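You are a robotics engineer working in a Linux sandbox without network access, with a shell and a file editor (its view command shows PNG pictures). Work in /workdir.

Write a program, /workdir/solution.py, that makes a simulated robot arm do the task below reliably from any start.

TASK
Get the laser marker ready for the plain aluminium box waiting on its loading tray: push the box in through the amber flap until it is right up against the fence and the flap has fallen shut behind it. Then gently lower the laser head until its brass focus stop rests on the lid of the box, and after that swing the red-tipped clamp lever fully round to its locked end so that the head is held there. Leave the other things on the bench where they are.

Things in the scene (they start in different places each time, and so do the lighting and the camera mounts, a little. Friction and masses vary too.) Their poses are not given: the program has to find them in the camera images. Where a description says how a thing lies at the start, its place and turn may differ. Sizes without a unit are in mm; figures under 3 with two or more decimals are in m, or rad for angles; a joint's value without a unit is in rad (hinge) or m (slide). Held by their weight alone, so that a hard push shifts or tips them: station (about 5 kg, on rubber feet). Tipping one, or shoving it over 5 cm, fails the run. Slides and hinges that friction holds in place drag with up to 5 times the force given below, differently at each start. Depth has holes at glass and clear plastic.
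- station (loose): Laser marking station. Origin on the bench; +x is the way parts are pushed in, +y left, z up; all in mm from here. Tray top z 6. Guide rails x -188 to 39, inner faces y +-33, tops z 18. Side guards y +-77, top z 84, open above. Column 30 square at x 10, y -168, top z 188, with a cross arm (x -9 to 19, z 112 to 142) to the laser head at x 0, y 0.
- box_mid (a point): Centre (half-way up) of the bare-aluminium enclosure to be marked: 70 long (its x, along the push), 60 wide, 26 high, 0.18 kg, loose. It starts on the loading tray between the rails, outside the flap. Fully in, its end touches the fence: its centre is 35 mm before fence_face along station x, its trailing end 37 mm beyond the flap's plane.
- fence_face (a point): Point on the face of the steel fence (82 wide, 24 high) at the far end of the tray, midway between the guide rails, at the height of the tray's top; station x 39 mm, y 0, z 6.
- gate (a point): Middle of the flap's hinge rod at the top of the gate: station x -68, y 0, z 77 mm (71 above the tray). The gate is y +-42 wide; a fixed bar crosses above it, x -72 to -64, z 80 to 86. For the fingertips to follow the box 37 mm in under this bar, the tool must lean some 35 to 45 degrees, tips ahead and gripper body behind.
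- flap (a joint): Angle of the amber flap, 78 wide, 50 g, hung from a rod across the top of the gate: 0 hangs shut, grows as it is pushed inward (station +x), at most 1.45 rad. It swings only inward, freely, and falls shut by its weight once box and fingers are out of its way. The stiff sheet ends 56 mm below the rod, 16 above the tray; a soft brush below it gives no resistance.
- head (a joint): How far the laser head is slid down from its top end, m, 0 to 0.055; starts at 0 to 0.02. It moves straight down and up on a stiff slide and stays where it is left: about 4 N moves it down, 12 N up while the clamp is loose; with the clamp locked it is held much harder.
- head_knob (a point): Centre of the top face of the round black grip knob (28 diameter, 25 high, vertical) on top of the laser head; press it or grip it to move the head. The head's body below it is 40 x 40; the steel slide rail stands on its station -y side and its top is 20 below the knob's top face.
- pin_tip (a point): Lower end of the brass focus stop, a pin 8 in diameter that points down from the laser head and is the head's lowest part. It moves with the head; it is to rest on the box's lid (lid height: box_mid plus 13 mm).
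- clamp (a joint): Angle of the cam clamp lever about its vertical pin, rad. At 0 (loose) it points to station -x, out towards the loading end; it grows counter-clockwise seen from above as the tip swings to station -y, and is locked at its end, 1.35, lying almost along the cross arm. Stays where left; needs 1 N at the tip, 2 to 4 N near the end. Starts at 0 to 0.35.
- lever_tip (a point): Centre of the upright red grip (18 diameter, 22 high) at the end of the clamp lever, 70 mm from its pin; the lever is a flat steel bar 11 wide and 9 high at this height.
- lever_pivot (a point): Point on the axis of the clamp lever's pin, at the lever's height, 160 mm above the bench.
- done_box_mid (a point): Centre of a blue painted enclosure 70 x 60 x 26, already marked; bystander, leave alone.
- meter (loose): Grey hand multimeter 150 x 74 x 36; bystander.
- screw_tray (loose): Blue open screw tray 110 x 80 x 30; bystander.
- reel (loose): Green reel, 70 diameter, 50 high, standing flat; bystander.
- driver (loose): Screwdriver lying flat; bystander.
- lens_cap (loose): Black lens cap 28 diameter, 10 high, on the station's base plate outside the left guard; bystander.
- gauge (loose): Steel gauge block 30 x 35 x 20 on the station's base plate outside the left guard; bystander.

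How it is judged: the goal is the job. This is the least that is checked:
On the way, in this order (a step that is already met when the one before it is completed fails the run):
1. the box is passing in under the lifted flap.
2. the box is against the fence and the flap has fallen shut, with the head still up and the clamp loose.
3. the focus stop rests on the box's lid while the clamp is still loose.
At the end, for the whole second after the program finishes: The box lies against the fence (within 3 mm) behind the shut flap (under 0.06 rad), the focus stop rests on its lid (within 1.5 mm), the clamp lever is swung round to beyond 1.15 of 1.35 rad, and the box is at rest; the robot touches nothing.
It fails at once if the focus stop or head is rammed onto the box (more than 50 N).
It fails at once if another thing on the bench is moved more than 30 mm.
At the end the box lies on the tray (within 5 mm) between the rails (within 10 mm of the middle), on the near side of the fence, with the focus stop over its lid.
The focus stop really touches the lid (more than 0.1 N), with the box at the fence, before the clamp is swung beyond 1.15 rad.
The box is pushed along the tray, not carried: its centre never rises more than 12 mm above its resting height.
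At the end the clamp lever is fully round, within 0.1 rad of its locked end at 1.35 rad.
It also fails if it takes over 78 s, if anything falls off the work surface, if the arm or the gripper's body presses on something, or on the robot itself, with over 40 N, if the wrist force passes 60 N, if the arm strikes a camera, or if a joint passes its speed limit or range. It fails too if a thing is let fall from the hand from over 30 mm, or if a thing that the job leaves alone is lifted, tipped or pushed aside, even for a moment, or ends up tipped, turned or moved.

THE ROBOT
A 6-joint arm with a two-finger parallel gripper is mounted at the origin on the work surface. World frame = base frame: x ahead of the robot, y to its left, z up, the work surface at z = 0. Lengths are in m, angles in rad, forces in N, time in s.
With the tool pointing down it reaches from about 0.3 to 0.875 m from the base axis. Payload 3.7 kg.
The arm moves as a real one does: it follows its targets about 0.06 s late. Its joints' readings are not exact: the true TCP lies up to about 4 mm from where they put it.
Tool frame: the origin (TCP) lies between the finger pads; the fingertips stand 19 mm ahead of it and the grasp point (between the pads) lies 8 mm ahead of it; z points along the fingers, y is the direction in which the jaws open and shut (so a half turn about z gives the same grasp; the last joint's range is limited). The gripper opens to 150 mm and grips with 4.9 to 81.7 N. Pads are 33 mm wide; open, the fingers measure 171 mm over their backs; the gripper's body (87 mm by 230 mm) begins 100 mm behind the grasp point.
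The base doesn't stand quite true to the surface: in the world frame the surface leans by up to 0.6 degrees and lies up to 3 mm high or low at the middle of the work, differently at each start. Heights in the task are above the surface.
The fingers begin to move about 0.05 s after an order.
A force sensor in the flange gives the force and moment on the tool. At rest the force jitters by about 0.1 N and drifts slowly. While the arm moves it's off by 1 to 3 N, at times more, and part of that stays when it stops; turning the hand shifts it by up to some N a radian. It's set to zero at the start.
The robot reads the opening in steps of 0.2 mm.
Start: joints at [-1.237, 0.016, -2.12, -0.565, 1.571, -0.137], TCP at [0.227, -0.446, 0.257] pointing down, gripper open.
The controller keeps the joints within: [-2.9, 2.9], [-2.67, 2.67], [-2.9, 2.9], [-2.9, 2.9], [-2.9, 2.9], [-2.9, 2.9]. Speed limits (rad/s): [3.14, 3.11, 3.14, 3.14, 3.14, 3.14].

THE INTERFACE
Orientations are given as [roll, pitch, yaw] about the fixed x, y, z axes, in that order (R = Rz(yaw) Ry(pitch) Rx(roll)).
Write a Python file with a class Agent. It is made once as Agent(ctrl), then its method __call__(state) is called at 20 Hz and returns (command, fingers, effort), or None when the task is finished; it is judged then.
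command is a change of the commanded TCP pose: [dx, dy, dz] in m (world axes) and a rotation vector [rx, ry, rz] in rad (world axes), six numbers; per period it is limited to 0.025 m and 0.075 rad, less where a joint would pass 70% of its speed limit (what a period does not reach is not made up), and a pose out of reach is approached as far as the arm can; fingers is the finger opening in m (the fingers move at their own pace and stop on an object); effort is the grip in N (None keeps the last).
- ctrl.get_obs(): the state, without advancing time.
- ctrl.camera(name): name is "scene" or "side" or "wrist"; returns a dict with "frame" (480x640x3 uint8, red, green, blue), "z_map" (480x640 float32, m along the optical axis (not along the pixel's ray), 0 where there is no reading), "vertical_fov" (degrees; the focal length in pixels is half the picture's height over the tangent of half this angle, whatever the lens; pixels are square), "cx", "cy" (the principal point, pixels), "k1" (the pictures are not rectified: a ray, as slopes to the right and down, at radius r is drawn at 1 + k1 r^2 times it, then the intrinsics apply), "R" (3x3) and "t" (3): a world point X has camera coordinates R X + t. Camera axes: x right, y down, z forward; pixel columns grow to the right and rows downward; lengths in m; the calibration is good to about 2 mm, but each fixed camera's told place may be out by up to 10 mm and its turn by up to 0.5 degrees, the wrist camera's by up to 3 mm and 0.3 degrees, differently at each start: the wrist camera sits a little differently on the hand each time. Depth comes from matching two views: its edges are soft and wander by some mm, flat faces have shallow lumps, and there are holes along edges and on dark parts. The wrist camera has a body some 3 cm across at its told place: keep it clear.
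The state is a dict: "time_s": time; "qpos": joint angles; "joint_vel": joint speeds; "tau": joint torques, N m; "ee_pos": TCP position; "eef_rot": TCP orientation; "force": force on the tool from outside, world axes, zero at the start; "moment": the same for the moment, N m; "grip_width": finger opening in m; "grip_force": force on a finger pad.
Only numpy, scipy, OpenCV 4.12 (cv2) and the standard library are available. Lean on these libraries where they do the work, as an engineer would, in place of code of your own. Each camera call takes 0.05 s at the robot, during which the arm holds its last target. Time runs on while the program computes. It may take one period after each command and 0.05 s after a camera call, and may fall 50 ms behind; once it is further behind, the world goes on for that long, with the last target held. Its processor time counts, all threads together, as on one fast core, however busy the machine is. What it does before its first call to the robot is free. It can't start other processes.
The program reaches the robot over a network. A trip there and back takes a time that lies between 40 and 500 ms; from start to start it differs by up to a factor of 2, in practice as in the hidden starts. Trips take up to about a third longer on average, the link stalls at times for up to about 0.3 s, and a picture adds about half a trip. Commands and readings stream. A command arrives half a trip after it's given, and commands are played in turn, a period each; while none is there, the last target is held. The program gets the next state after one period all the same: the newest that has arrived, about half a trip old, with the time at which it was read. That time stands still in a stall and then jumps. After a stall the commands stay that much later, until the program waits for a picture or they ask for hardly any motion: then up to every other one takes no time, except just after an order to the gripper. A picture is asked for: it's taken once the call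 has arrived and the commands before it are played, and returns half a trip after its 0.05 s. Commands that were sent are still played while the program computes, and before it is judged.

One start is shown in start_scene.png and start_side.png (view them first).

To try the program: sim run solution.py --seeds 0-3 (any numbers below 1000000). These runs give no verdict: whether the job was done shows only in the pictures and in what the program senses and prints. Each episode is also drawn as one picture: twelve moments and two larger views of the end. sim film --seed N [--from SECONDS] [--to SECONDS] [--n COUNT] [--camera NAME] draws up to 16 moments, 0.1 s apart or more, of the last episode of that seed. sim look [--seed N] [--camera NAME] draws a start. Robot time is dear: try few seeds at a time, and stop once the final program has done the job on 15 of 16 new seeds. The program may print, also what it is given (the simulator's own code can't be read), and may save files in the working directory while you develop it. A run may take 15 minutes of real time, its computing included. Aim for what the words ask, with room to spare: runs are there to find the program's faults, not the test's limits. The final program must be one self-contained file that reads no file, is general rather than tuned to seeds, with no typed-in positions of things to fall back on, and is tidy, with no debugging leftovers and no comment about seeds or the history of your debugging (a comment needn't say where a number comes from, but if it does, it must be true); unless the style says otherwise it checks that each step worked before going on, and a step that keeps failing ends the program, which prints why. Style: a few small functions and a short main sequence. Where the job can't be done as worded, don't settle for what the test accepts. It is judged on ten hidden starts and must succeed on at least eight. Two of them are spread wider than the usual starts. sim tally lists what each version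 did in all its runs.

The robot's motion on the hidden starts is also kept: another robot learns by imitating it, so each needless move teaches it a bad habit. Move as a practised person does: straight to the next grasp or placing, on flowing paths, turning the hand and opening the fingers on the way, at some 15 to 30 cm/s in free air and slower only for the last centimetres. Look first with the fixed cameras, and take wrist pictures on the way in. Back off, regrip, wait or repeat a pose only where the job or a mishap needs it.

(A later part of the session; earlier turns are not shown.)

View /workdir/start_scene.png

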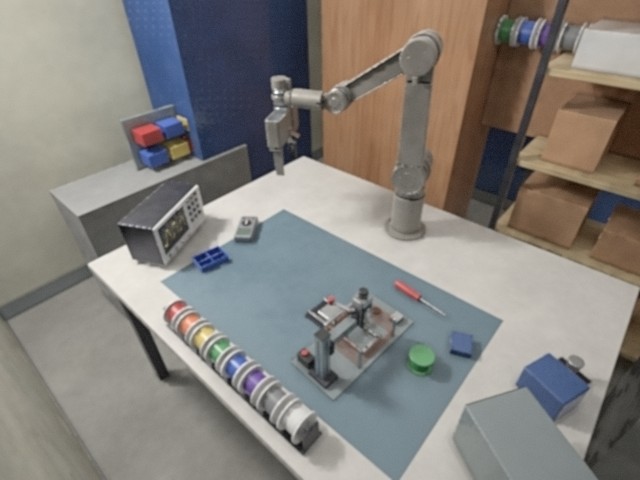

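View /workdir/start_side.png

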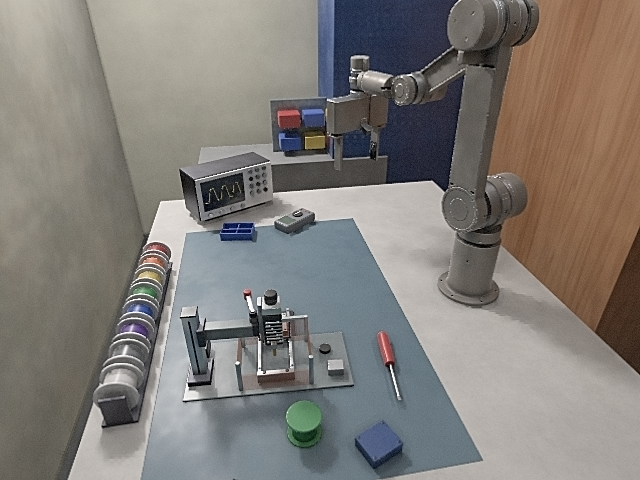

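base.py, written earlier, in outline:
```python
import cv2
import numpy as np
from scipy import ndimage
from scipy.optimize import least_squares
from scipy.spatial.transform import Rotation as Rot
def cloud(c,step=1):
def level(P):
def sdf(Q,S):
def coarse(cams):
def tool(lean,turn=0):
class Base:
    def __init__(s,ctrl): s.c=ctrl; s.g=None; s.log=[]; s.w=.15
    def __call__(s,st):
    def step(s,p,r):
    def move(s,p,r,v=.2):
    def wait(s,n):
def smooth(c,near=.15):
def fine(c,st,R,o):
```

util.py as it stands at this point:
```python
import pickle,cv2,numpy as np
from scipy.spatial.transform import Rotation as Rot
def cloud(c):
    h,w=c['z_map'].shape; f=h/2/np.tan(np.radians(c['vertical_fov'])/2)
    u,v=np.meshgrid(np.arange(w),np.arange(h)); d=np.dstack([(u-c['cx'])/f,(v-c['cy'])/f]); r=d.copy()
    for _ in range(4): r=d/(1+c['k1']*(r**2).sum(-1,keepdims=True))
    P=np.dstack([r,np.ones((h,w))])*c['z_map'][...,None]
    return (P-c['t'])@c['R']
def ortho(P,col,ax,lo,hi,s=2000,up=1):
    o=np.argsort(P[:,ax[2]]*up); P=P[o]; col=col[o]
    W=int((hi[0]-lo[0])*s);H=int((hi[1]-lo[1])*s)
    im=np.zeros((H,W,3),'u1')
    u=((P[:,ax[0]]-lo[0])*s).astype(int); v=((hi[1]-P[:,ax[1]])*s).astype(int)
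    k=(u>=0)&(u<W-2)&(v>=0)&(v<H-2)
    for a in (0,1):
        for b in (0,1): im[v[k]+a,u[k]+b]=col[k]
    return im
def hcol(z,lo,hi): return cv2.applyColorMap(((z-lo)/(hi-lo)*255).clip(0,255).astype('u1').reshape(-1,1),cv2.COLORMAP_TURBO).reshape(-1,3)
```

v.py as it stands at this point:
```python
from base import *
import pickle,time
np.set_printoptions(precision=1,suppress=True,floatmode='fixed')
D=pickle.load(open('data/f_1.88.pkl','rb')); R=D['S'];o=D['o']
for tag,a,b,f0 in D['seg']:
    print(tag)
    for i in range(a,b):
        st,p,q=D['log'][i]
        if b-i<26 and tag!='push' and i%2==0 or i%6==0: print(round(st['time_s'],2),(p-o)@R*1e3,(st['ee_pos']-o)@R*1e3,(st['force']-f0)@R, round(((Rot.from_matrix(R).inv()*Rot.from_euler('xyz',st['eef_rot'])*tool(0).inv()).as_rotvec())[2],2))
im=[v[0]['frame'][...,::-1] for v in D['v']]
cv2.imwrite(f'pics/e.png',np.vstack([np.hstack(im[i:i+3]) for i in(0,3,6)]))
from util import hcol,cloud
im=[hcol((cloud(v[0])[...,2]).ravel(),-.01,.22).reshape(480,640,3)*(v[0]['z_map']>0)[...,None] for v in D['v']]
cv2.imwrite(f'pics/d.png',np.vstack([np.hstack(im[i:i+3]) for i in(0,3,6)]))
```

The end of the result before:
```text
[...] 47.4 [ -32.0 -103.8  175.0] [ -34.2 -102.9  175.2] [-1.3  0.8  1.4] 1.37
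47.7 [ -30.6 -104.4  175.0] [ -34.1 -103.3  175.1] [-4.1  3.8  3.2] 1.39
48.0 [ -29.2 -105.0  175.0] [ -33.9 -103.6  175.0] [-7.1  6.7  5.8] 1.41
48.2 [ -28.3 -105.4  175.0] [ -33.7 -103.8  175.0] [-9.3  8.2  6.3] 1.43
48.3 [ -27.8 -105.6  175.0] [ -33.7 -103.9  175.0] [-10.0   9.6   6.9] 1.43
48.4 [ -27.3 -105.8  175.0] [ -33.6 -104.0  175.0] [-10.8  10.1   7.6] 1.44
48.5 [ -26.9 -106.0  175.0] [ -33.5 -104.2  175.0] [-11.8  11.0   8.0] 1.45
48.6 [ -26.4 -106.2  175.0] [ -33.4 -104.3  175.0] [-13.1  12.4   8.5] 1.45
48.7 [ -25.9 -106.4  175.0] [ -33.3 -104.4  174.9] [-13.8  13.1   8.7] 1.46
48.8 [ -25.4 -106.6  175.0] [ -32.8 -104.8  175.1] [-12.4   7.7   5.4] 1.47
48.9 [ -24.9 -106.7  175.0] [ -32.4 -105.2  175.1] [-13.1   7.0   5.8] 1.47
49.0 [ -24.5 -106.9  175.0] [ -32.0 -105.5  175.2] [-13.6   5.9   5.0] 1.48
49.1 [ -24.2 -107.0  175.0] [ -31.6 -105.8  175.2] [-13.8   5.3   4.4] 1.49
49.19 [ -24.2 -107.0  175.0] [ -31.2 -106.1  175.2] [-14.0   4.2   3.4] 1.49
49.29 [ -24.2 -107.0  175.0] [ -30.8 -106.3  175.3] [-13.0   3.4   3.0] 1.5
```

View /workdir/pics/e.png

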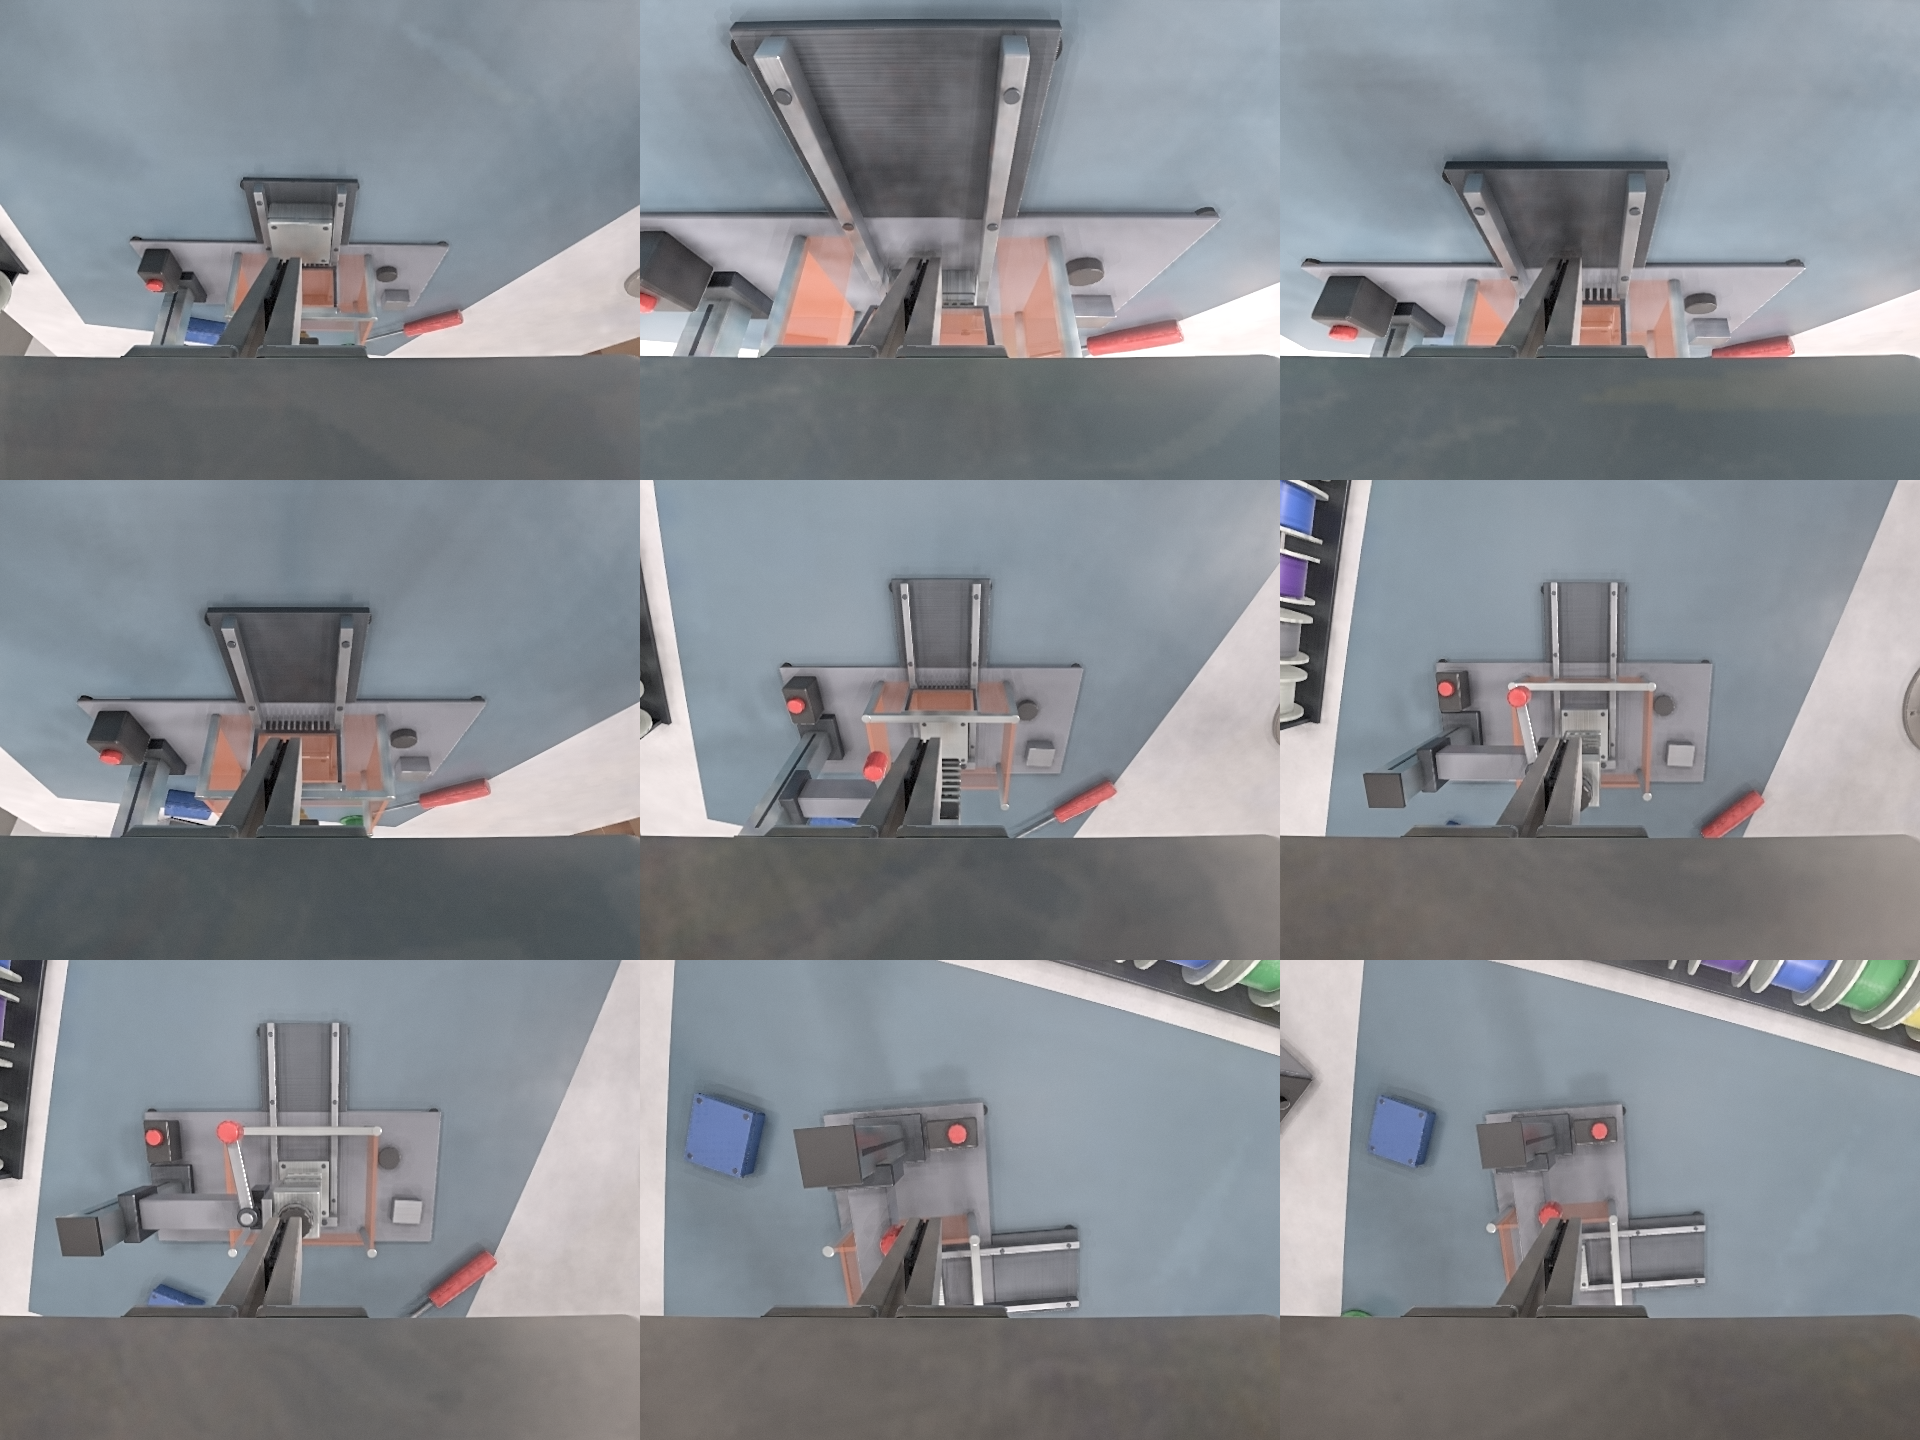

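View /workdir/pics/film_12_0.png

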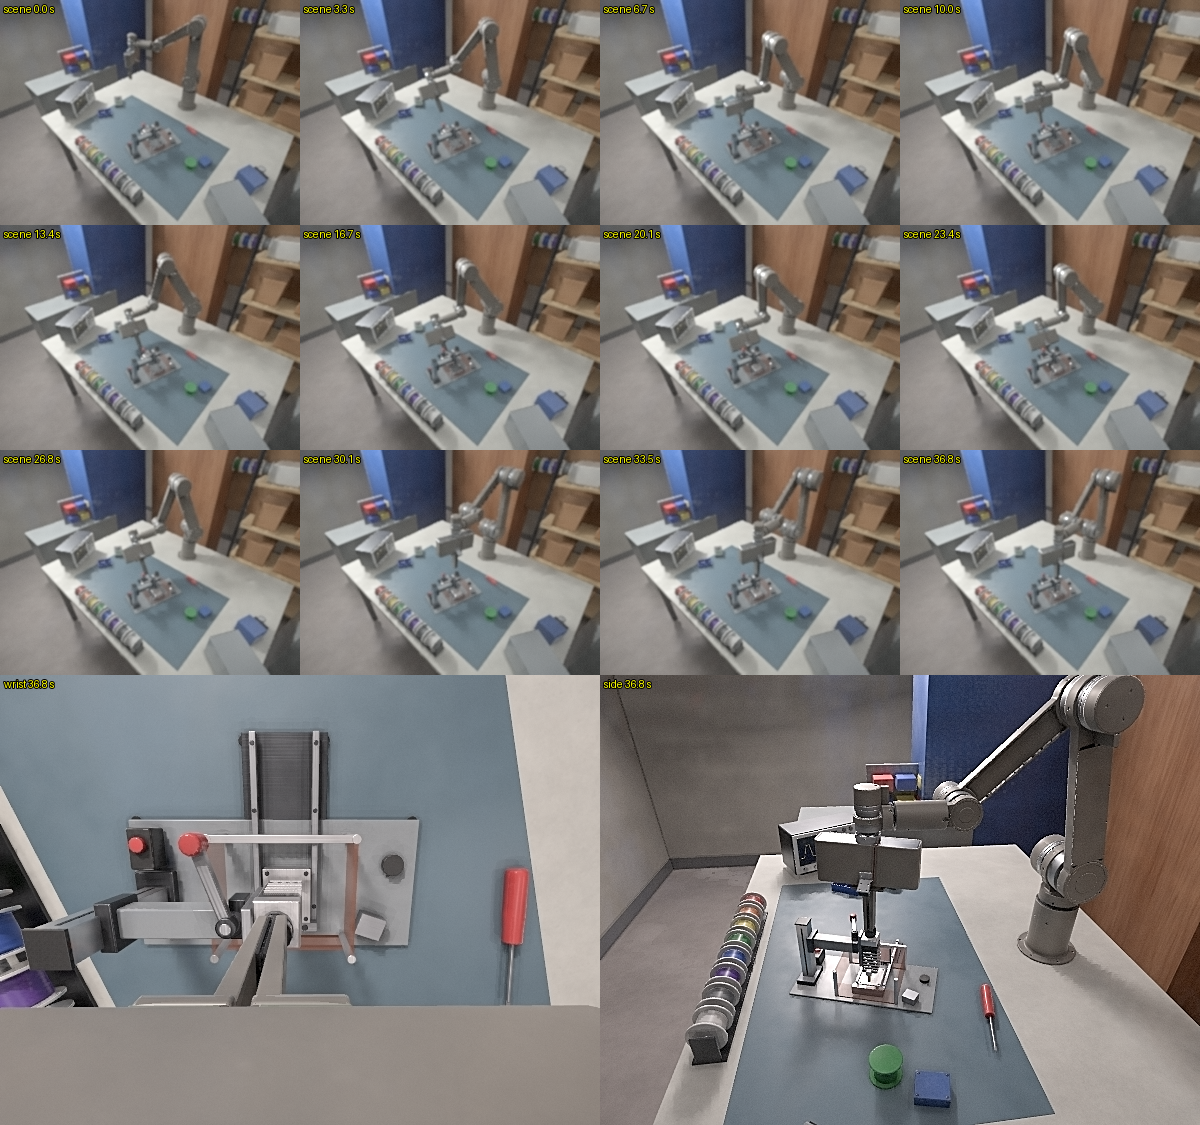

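```bash
cd /workdir; cat > v.py <<'E'
from base import *
import pickle,time
from util import ortho,hcol
np.set_printoptions(precision=1,suppress=True,floatmode='fixed')
D=pickle.load(open('data/f_1.88.pkl','rb')); R=D['S'];o=D['o']
def grid(im,lo,hi,s):
    for a in range(int(lo[0]*1000),int(hi[0]*1000),10):
        u=int((a/1000-lo[0])*s); im[::4,u]=200; cv2.putText(im,str(a),(u+2,12),0,.4,(255,255,255))
    for a in range(int(lo[1]*1000),int(hi[1]*1000),10):
        u=int((hi[1]-a/1000)*s)-1; im[u,::4]=200; cv2.putText(im,str(a),(2,u-2),0,.4,(255,255,255))
    return im
ims=[]
for i in (1,2,5,6):
    c,st,_=D['v'][i]; P,_=cloud(smooth(c,.05)); Q=(P-o)@R; Q=Q[abs(Q[:,1])<.029]
    lo,hi=(-.13,-.01),(.03,.1)
    ims.append(grid(ortho(Q,hcol(Q[:,1],-.03,.03),(0,2,1),lo,hi,6000),lo,hi,6000))
    print((st['ee_pos']-o)@R*1e3)
cv2.imwrite('pics/z.png',np.vstack([np.hstack(ims[:2]),np.hstack(ims[2:])]))
for i in (4,5,6,7,8):
    c,st,_=D['v'][i]; P,col=cloud(smooth(c,.05)); Q=(P-o)@R; col=col.astype(int)
    k=(col[:,0]>1.6*col[:,1])&(col[:,0]>1.6*col[:,2])&(Q[:,2]>.14)&(Q[:,2]<.18); q=Q[k]; q=q[q[:,2]>np.percentile(q[:,2],90)-.003]
    K=Q[(np.hypot(Q[:,0],Q[:,1])<.012)&(Q[:,2]<.23)&(Q[:,2]>.16)]
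    print(i,len(q),q.mean(0)*1e3,len(K),np.percentile(K[:,2],[10,50,90])*1e3 if len(K) else '')
for i in range(8):
    d=pickle.load(open(f'data/s{i}.pkl','rb')); st=d['st']; P,col=cloud(d['wrist']); T=(P-st['ee_pos'])@Rot.from_euler('xyz',st['eef_rot']).as_matrix()*1e3
    out=[]
    for sg in(1,-1):
        F=T[(T[:,1]*sg>65)&(T[:,1]*sg<95)&(abs(T[:,0])<25)&(T[:,2]>-80)&(T[:,2]<35)]
        pad=F[(abs(F[:,0])<8)&(F[:,2]>-35)&(F[:,2]<5)]
        y=np.median(pad[:,1]); side=F[(abs(F[:,1]-y-sg*5.5)<2.5)&(F[:,2]<0)]
        e=F[(abs(F[:,1]-y)<2)&(abs(F[:,0])<10)]
        out+=[y,np.median(side[:,0]),np.percentile(e[:,2],99)]
    B=T[(abs(T[:,1])<30)&(T[:,2]<-120)]
    print(i,np.array(out),np.median(B[:,0]).round(1), np.median(T[(abs(T[:,1])<50)&(T[:,2]>-120)&(T[:,2]<-100)&(T[:,0]>35)][:,0]).round(1))
E
python3 v.py
```

View /workdir/pics/z.png

View /workdir/pics/d.png

```text
[-54.9  -0.3  32.1]
[-115.9   -0.1   31.9]
[-40.5   0.0 260.2]
[ -0.2  -0.3 237.6]
4 200 [-70.0 -49.7 168.8] 0 
5 251 [-66.9 -49.7 168.4] 78 [215.0 216.1 216.7]
6 293 [-66.2 -49.5 168.3] 374 [174.8 180.8 182.1]
7 154 [  -6.6 -110.2  168.3] 0 
8 163 [ -10.1 -108.9  168.4] 0 
0 [ 75.9  13.6  12.9 -74.6  13.4  12.9] 24.1 nan
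1 [ 73.2  14.4  14.2 -77.4  13.7  14.0] 24.7 nan
2 [ 75.6  13.1  14.5 -74.9  13.1  15.4] 23.6 nan
3 [ 75.1  15.0  12.7 -75.6  15.0  13.5] 25.8 nan
4 [ 74.8  16.0  16.1 -75.0  15.7  16.1] 26.6 nan
5 [ 75.5  17.0  14.9 -74.4  17.6  15.3] 28.0 nan
6 [ 75.9  15.2  12.8 -74.5  14.8  12.4] 25.7 nan
7 [ 74.1  15.3  13.1 -76.1  14.4  13.9] 25.8 nan
numpy/_core/fromnumeric.py:3860: RuntimeWarning: Mean of empty slice.
  return _methods._mean(a, axis=axis, dtype=dtype,
numpy/_core/_methods.py:144: RuntimeWarning: invalid value encountered in scalar divide
  ret = ret.dtype.type(ret / rcount)
```

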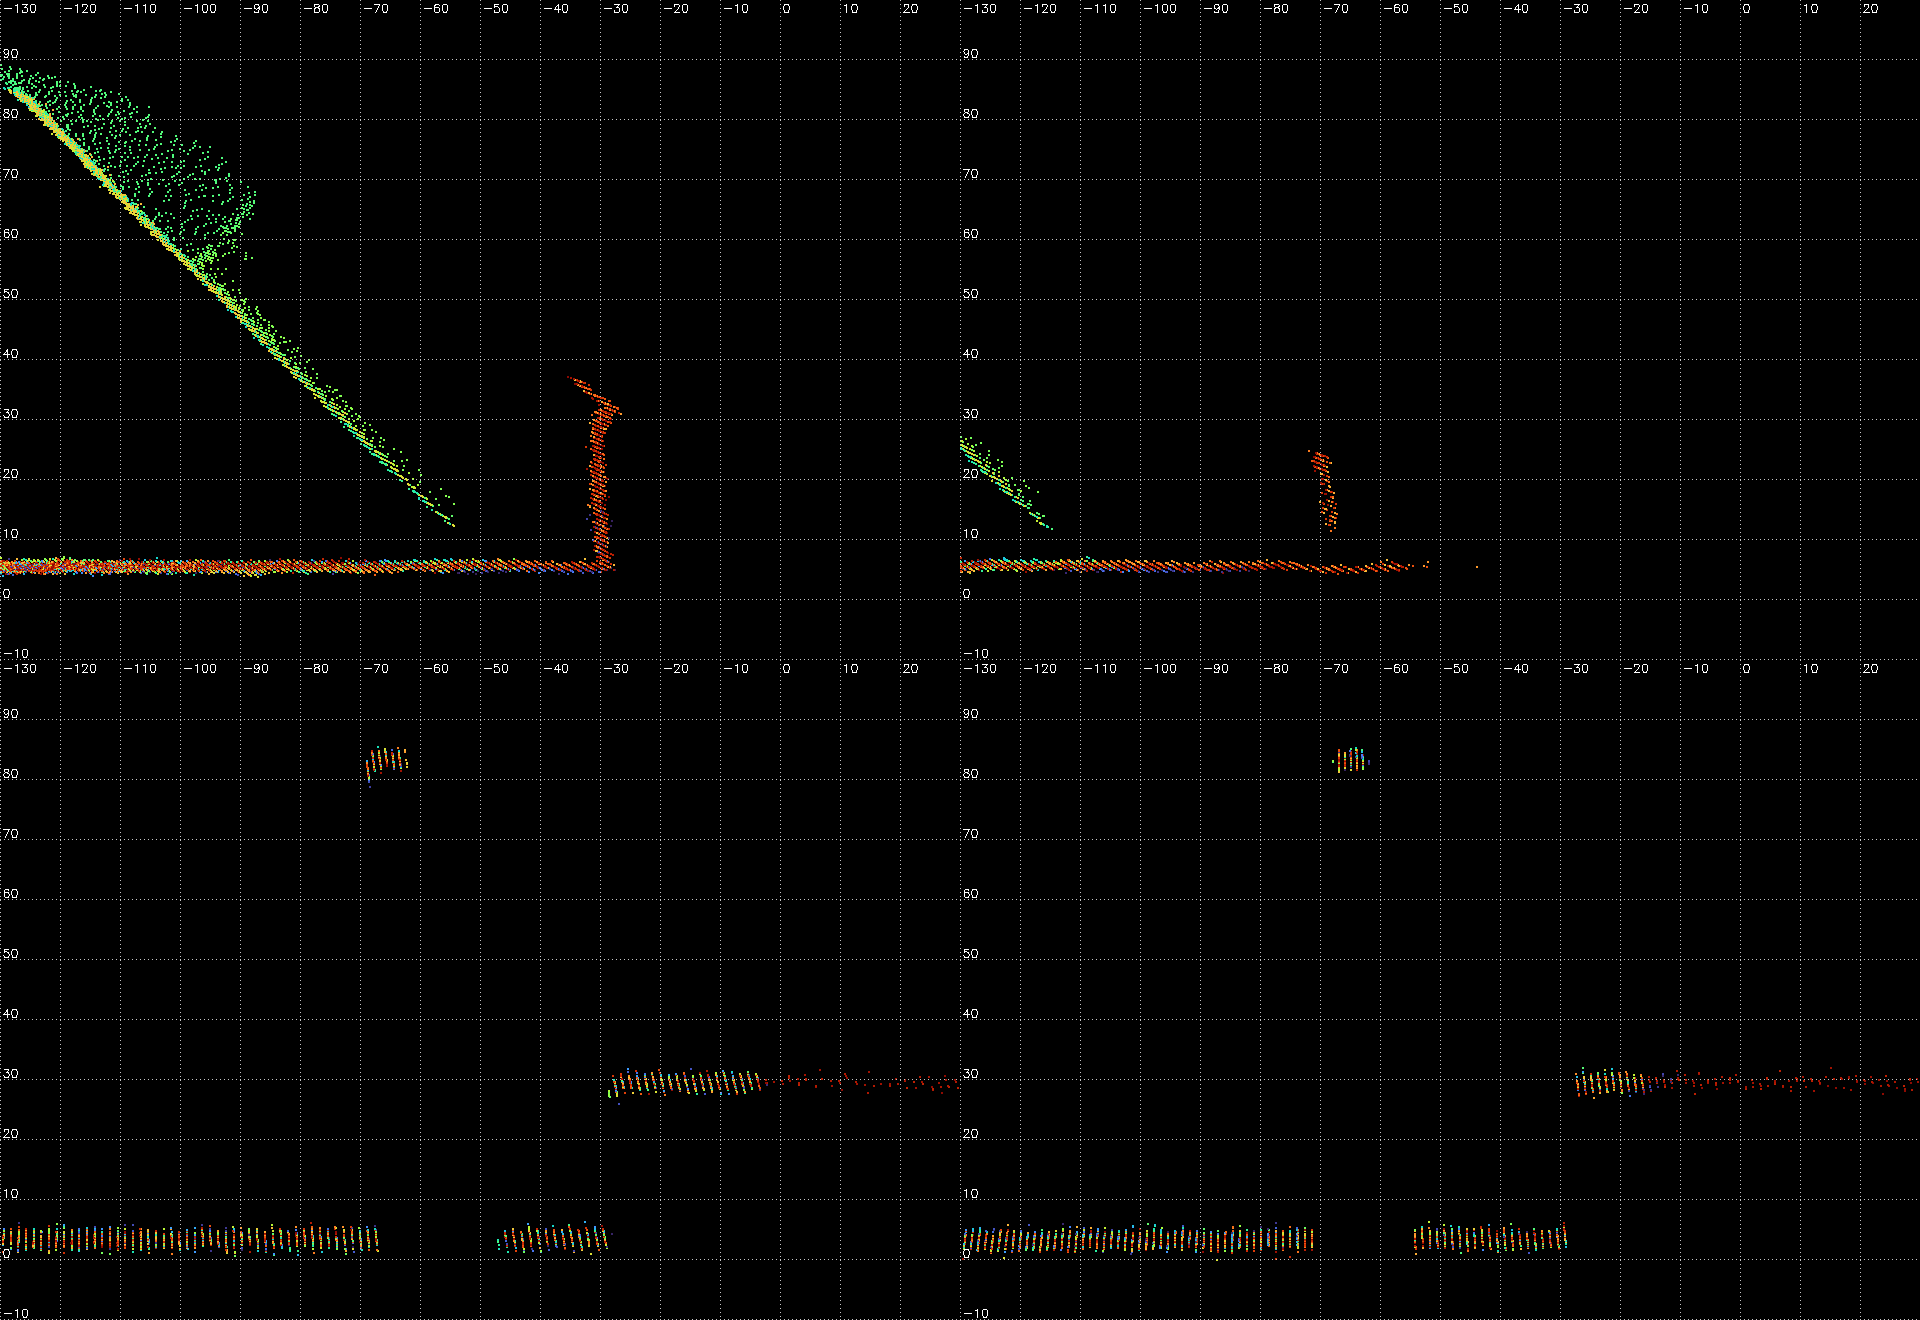

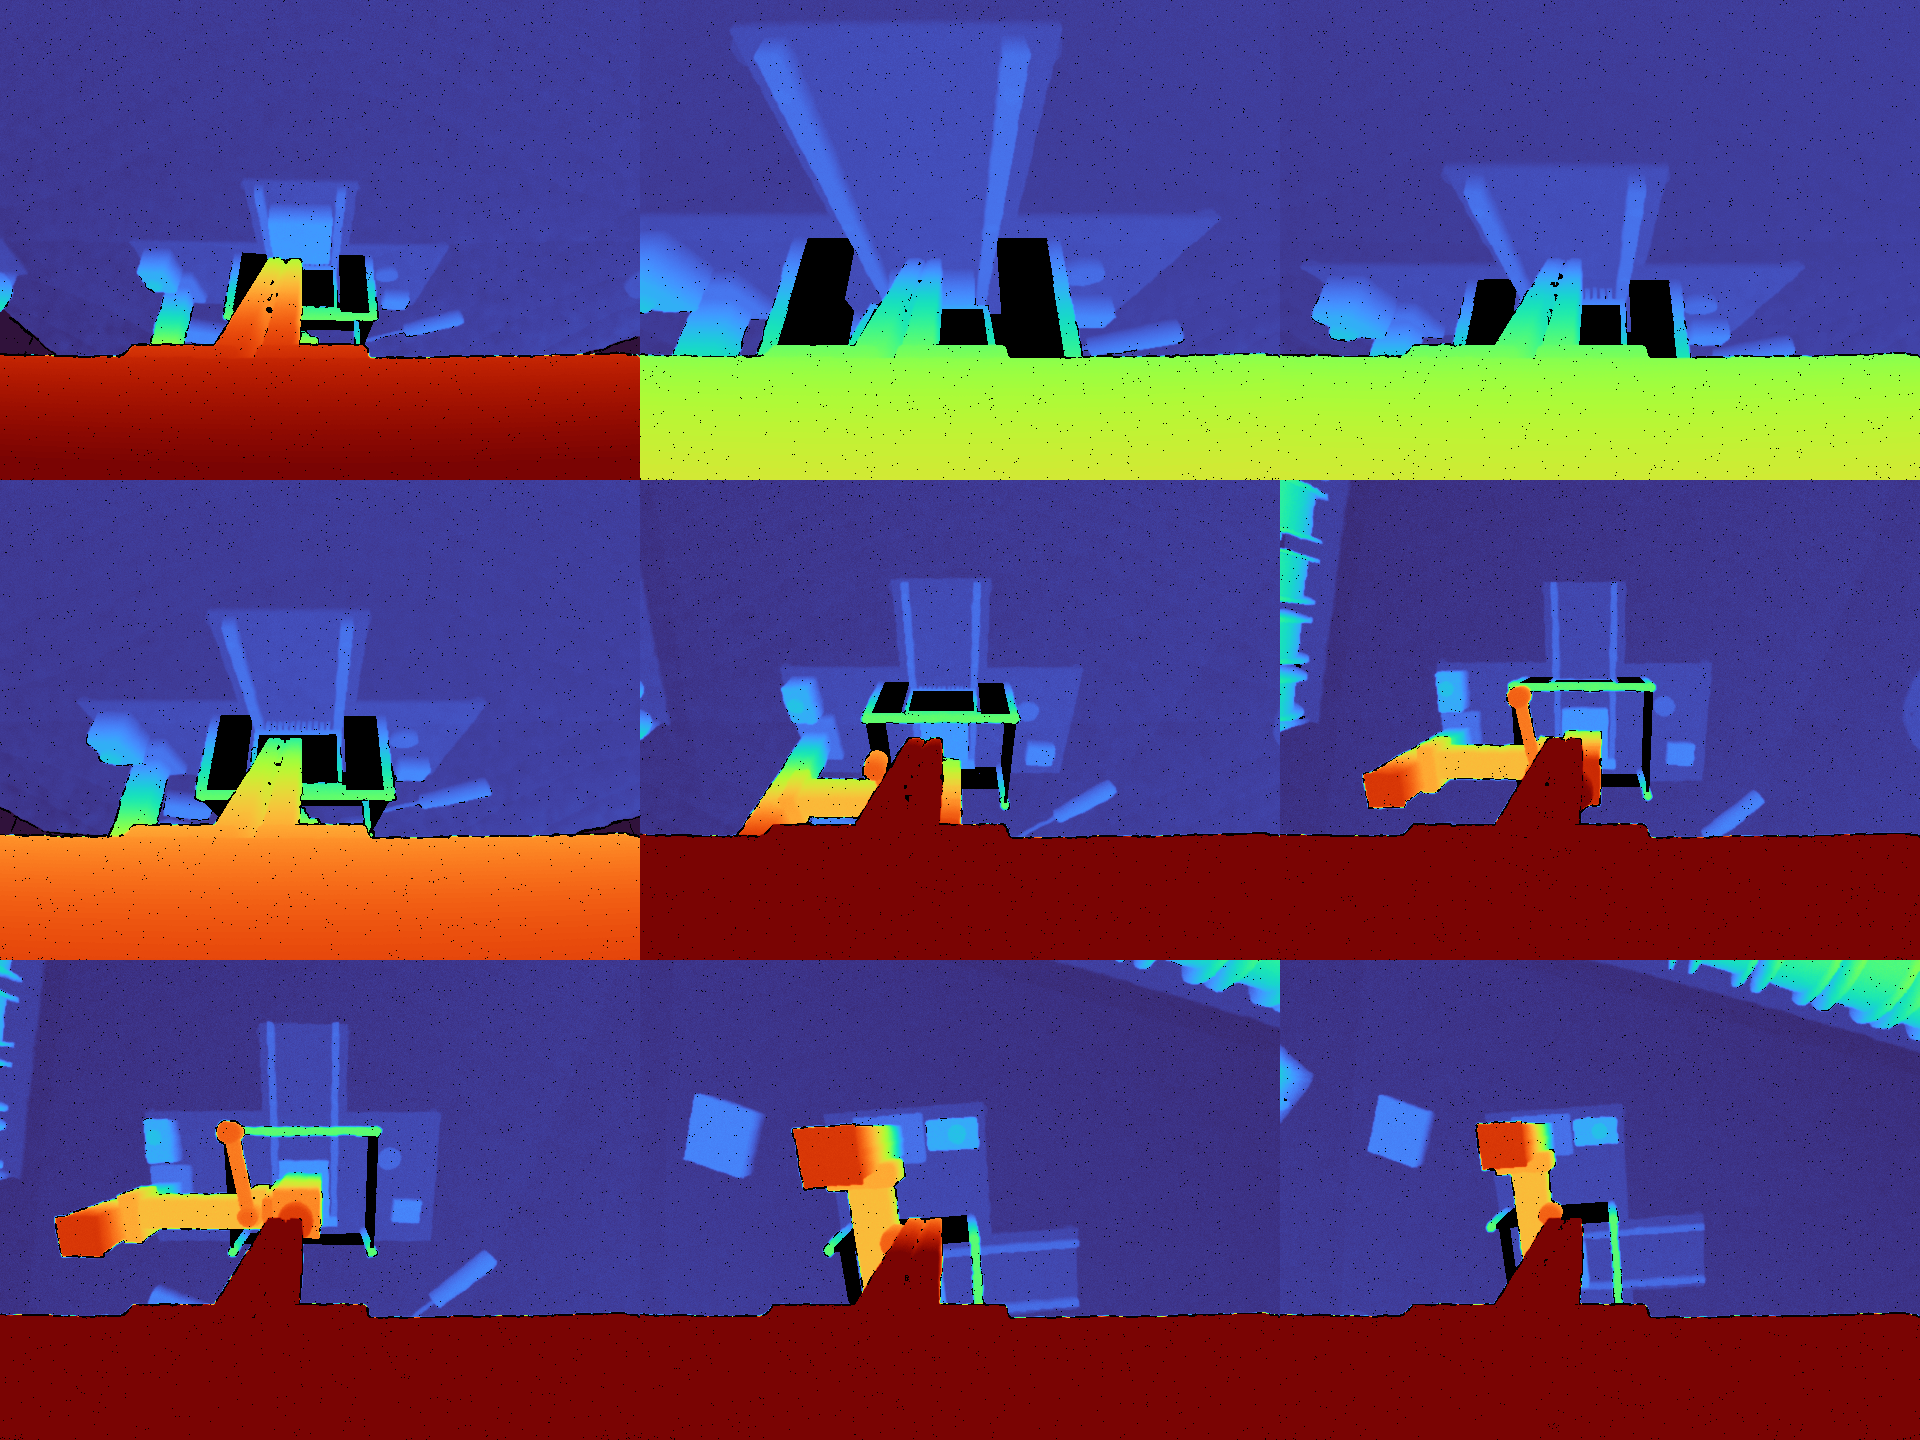

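```bash
cd /workdir; cat > v.py <<'E'
from base import *
import pickle,time
np.set_printoptions(precision=3,suppress=True)
L=pickle.load(open('data/f_1.88.pkl','rb'))['log'][::10]+pickle.load(open('data/e_1.26.pkl','rb'))['log'][::5]
q=np.array([l[0]['qpos'] for l in L]); p=np.array([l[0]['ee_pos'] for l in L]); z=Rot.from_euler('xyz',[l[0]['eef_rot'] for l in L]).apply([0,0,1])
def basis(q,z):
    e=np.c_[np.cos(q[:,0]),np.sin(q[:,0]),0*q[:,0]]; n=np.c_[-e[:,1],e[:,0],e[:,2]]; u=np.array([0,0,1.])
    d=lambda a: e*np.sin(a)[:,None]+u*np.cos(a)[:,None]
    return np.stack([0*e+u,e,n,d(q[:,1]),d(q[:,1]-q[:,2]),d(q[:,1]-q[:,2]+q[:,3]),z],-1)
A=basis(q,z).reshape(-1,7); w=np.linalg.lstsq(A,p.ravel(),rcond=None)[0]; print(w,abs(A@w-p.ravel()).max())
def reach(x,y,yaw,lean,sx,sz):
    S=Rot.from_euler('z',yaw); P=np.array([x,y,0])+S.apply([sx,0,sz]); z=(S*tool(np.radians(lean))).apply([0,0,1])
    W=P-w[6]*z; q1=np.arctan2(W[1],W[0])-np.arcsin(w[2]/np.hypot(*W[:2])); e=np.array([np.cos(q1),np.sin(q1),0]); n=np.array([-e[1],e[0],0])
    a=np.cross(n,z); a/=np.linalg.norm(a); a*=np.sign(a@e); V=W-w[5]*a-w[2]*n-[0,0,w[0]]-w[1]*e
    return np.linalg.norm(V)/(w[3]+w[4]),np.arccos(z@n),W
for s in [(.62,-.05,1.9),(.66,-.1,2.1),(.66,.25,2.1),(.46,-.1,1.0),(.46,.25,1.),(.46,.1,1.0)]:
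    for lean in(35,47): print(s,lean,reach(*s,lean,-.21,.03))
for i in range(4):
    d=pickle.load(open(f'data/s{i}.pkl','rb')); P,_=cloud(smooth(d['side'])); Q=P[(P[:,1]<-.3)&(P[:,1]>-.8)&(P[:,0]>.45)&(P[:,0]<1)&(P[:,2]>.07)]; print(np.percentile(Q,[1,99],axis=0))
for n in('e_1.26','e_1.88','f_1.88'):
  D=pickle.load(open(f'data/{n}.pkl','rb'))
  for c,st,_ in D['v']:
    if st['grip_width']>.002: continue
    P,col=cloud(c); T=(P-st['ee_pos'])@Rot.from_euler('xyz',st['eef_rot']).as_matrix()*1e3
    F=T[(abs(T[:,1])<18)&(abs(T[:,0])<25)&(T[:,2]>-80)&(T[:,2]<30)]
    side=F[(F[:,2]<0)&(F[:,0]>8)]; x=np.median(side[:,0]); top=F[abs(F[:,0]-x)<1.5]; m=top[(top[:,2]<0)&(top[:,2]>-40)]
    print(n,round(st['grip_width'],4),x.round(1),np.percentile(m[:,1],[3,97]).mean().round(1),np.percentile(top[top[:,2]>-10,2],[90,97,100]),len(top))
E
python3 v.py
```

```text
[ 0.275 -0.     0.068  0.416  0.327  0.213  0.258] 8.881784197001252e-16
(0.62, -0.05, 1.9) 35 (np.float64(0.8706265955719246), np.float64(1.2049216208081759), array([ 0.736, -0.389,  0.241]))
(0.62, -0.05, 1.9) 47 (np.float64(0.94480032703843), np.float64(1.1161696857559291), array([ 0.749, -0.427,  0.206]))
(0.66, -0.1, 2.1) 35 (np.float64(1.0165435061547434), np.float64(1.2839461142315738), array([ 0.841, -0.409,  0.241]))
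(0.66, -0.1, 2.1) 47 (np.float64(1.0984532234219373), np.float64(1.2159056481909458), array([ 0.861, -0.444,  0.206]))
(0.66, 0.25, 2.1) 35 (np.float64(0.8721241785884911), np.float64(1.1085794110211293), array([ 0.841, -0.059,  0.241]))
(0.66, 0.25, 2.1) 47 (np.float64(0.9319268933027645), np.float64(0.986751134768781), array([ 0.861, -0.094,  0.206]))
(0.46, -0.1, 1.0) 35 (np.float64(0.3774882690055839), np.float64(1.0617279785350648), array([ 0.267, -0.401,  0.241]))
(0.46, -0.1, 1.0) 47 (np.float64(0.42792124759203), np.float64(0.9358739857072226), array([ 0.245, -0.435,  0.206]))
(0.46, 0.25, 1.0) 35 (np.float64(0.09846258803494638), np.float64(0.9655995611190313), array([ 0.267, -0.051,  0.241]))
(0.46, 0.25, 1.0) 47 (np.float64(0.09731303960801323), np.float64(0.7510113502465585), array([ 0.245, -0.085,  0.206]))
(0.46, 0.1, 1.0) 35 (np.float64(0.1595653025595767), np.float64(0.987151739811841), array([ 0.267, -0.201,  0.241]))
(0.46, 0.1, 1.0) 47 (np.float64(0.18425483894338787), np.float64(0.8307122680996025), array([ 0.245, -0.235,  0.206]))
[[ 0.539 -0.66   0.072]
 [ 0.787 -0.541  0.172]]
[[ 0.539 -0.675  0.075]
 [ 0.78  -0.551  0.18 ]]
[[ 0.548 -0.67   0.074]
 [ 0.799 -0.538  0.172]]
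[[ 0.523 -0.677  0.074]
 [ 0.777 -0.546  0.189]]
e_1.26 0.0004 13.7 1.0 [10.878 13.639 18.484] 3041
e_1.26 0.0004 13.7 1.4 [11.57  14.678 16.918] 3079
e_1.26 0.0004 13.7 1.5 [10.596 13.292 16.876] 3017
e_1.26 0.0004 13.7 1.3 [12.9   15.375 20.903] 3049
e_1.88 0.0009 14.2 -1.8 [10.261 13.321 16.416] 3076
e_1.88 0.0004 14.2 -1.4 [11.003 13.295 16.964] 3045
e_1.88 0.0004 14.0 -1.2 [10.424 13.772 17.098] 3054
e_1.88 0.0004 14.2 -1.3 [11.33  13.515 18.989] 3061
f_1.88 0.0004 14.2 -1.6 [10.872 13.412 16.399] 3082
f_1.88 0.0004 14.2 -1.4 [23.409 24.045 24.83 ] 3286
f_1.88 0.0004 14.2 -1.3 [23.168 23.953 24.635] 3278
f_1.88 0.0004 14.1 -1.4 [13.808 15.523 17.213] 3151
f_1.88 0.0004 13.6 -1.5 [10.556 13.37  16.844] 3006
f_1.88 0.0004 13.2 -1.4 [10.8   13.775 16.674] 3068
f_1.88 0.0004 14.2 -1.4 [10.878 13.995 17.188] 3095
f_1.88 0.0004 14.2 -1.5 [12.351 14.686 18.908] 3100
f_1.88 0.0004 14.2 -1.6 [12.9   14.977 16.602] 3083
```

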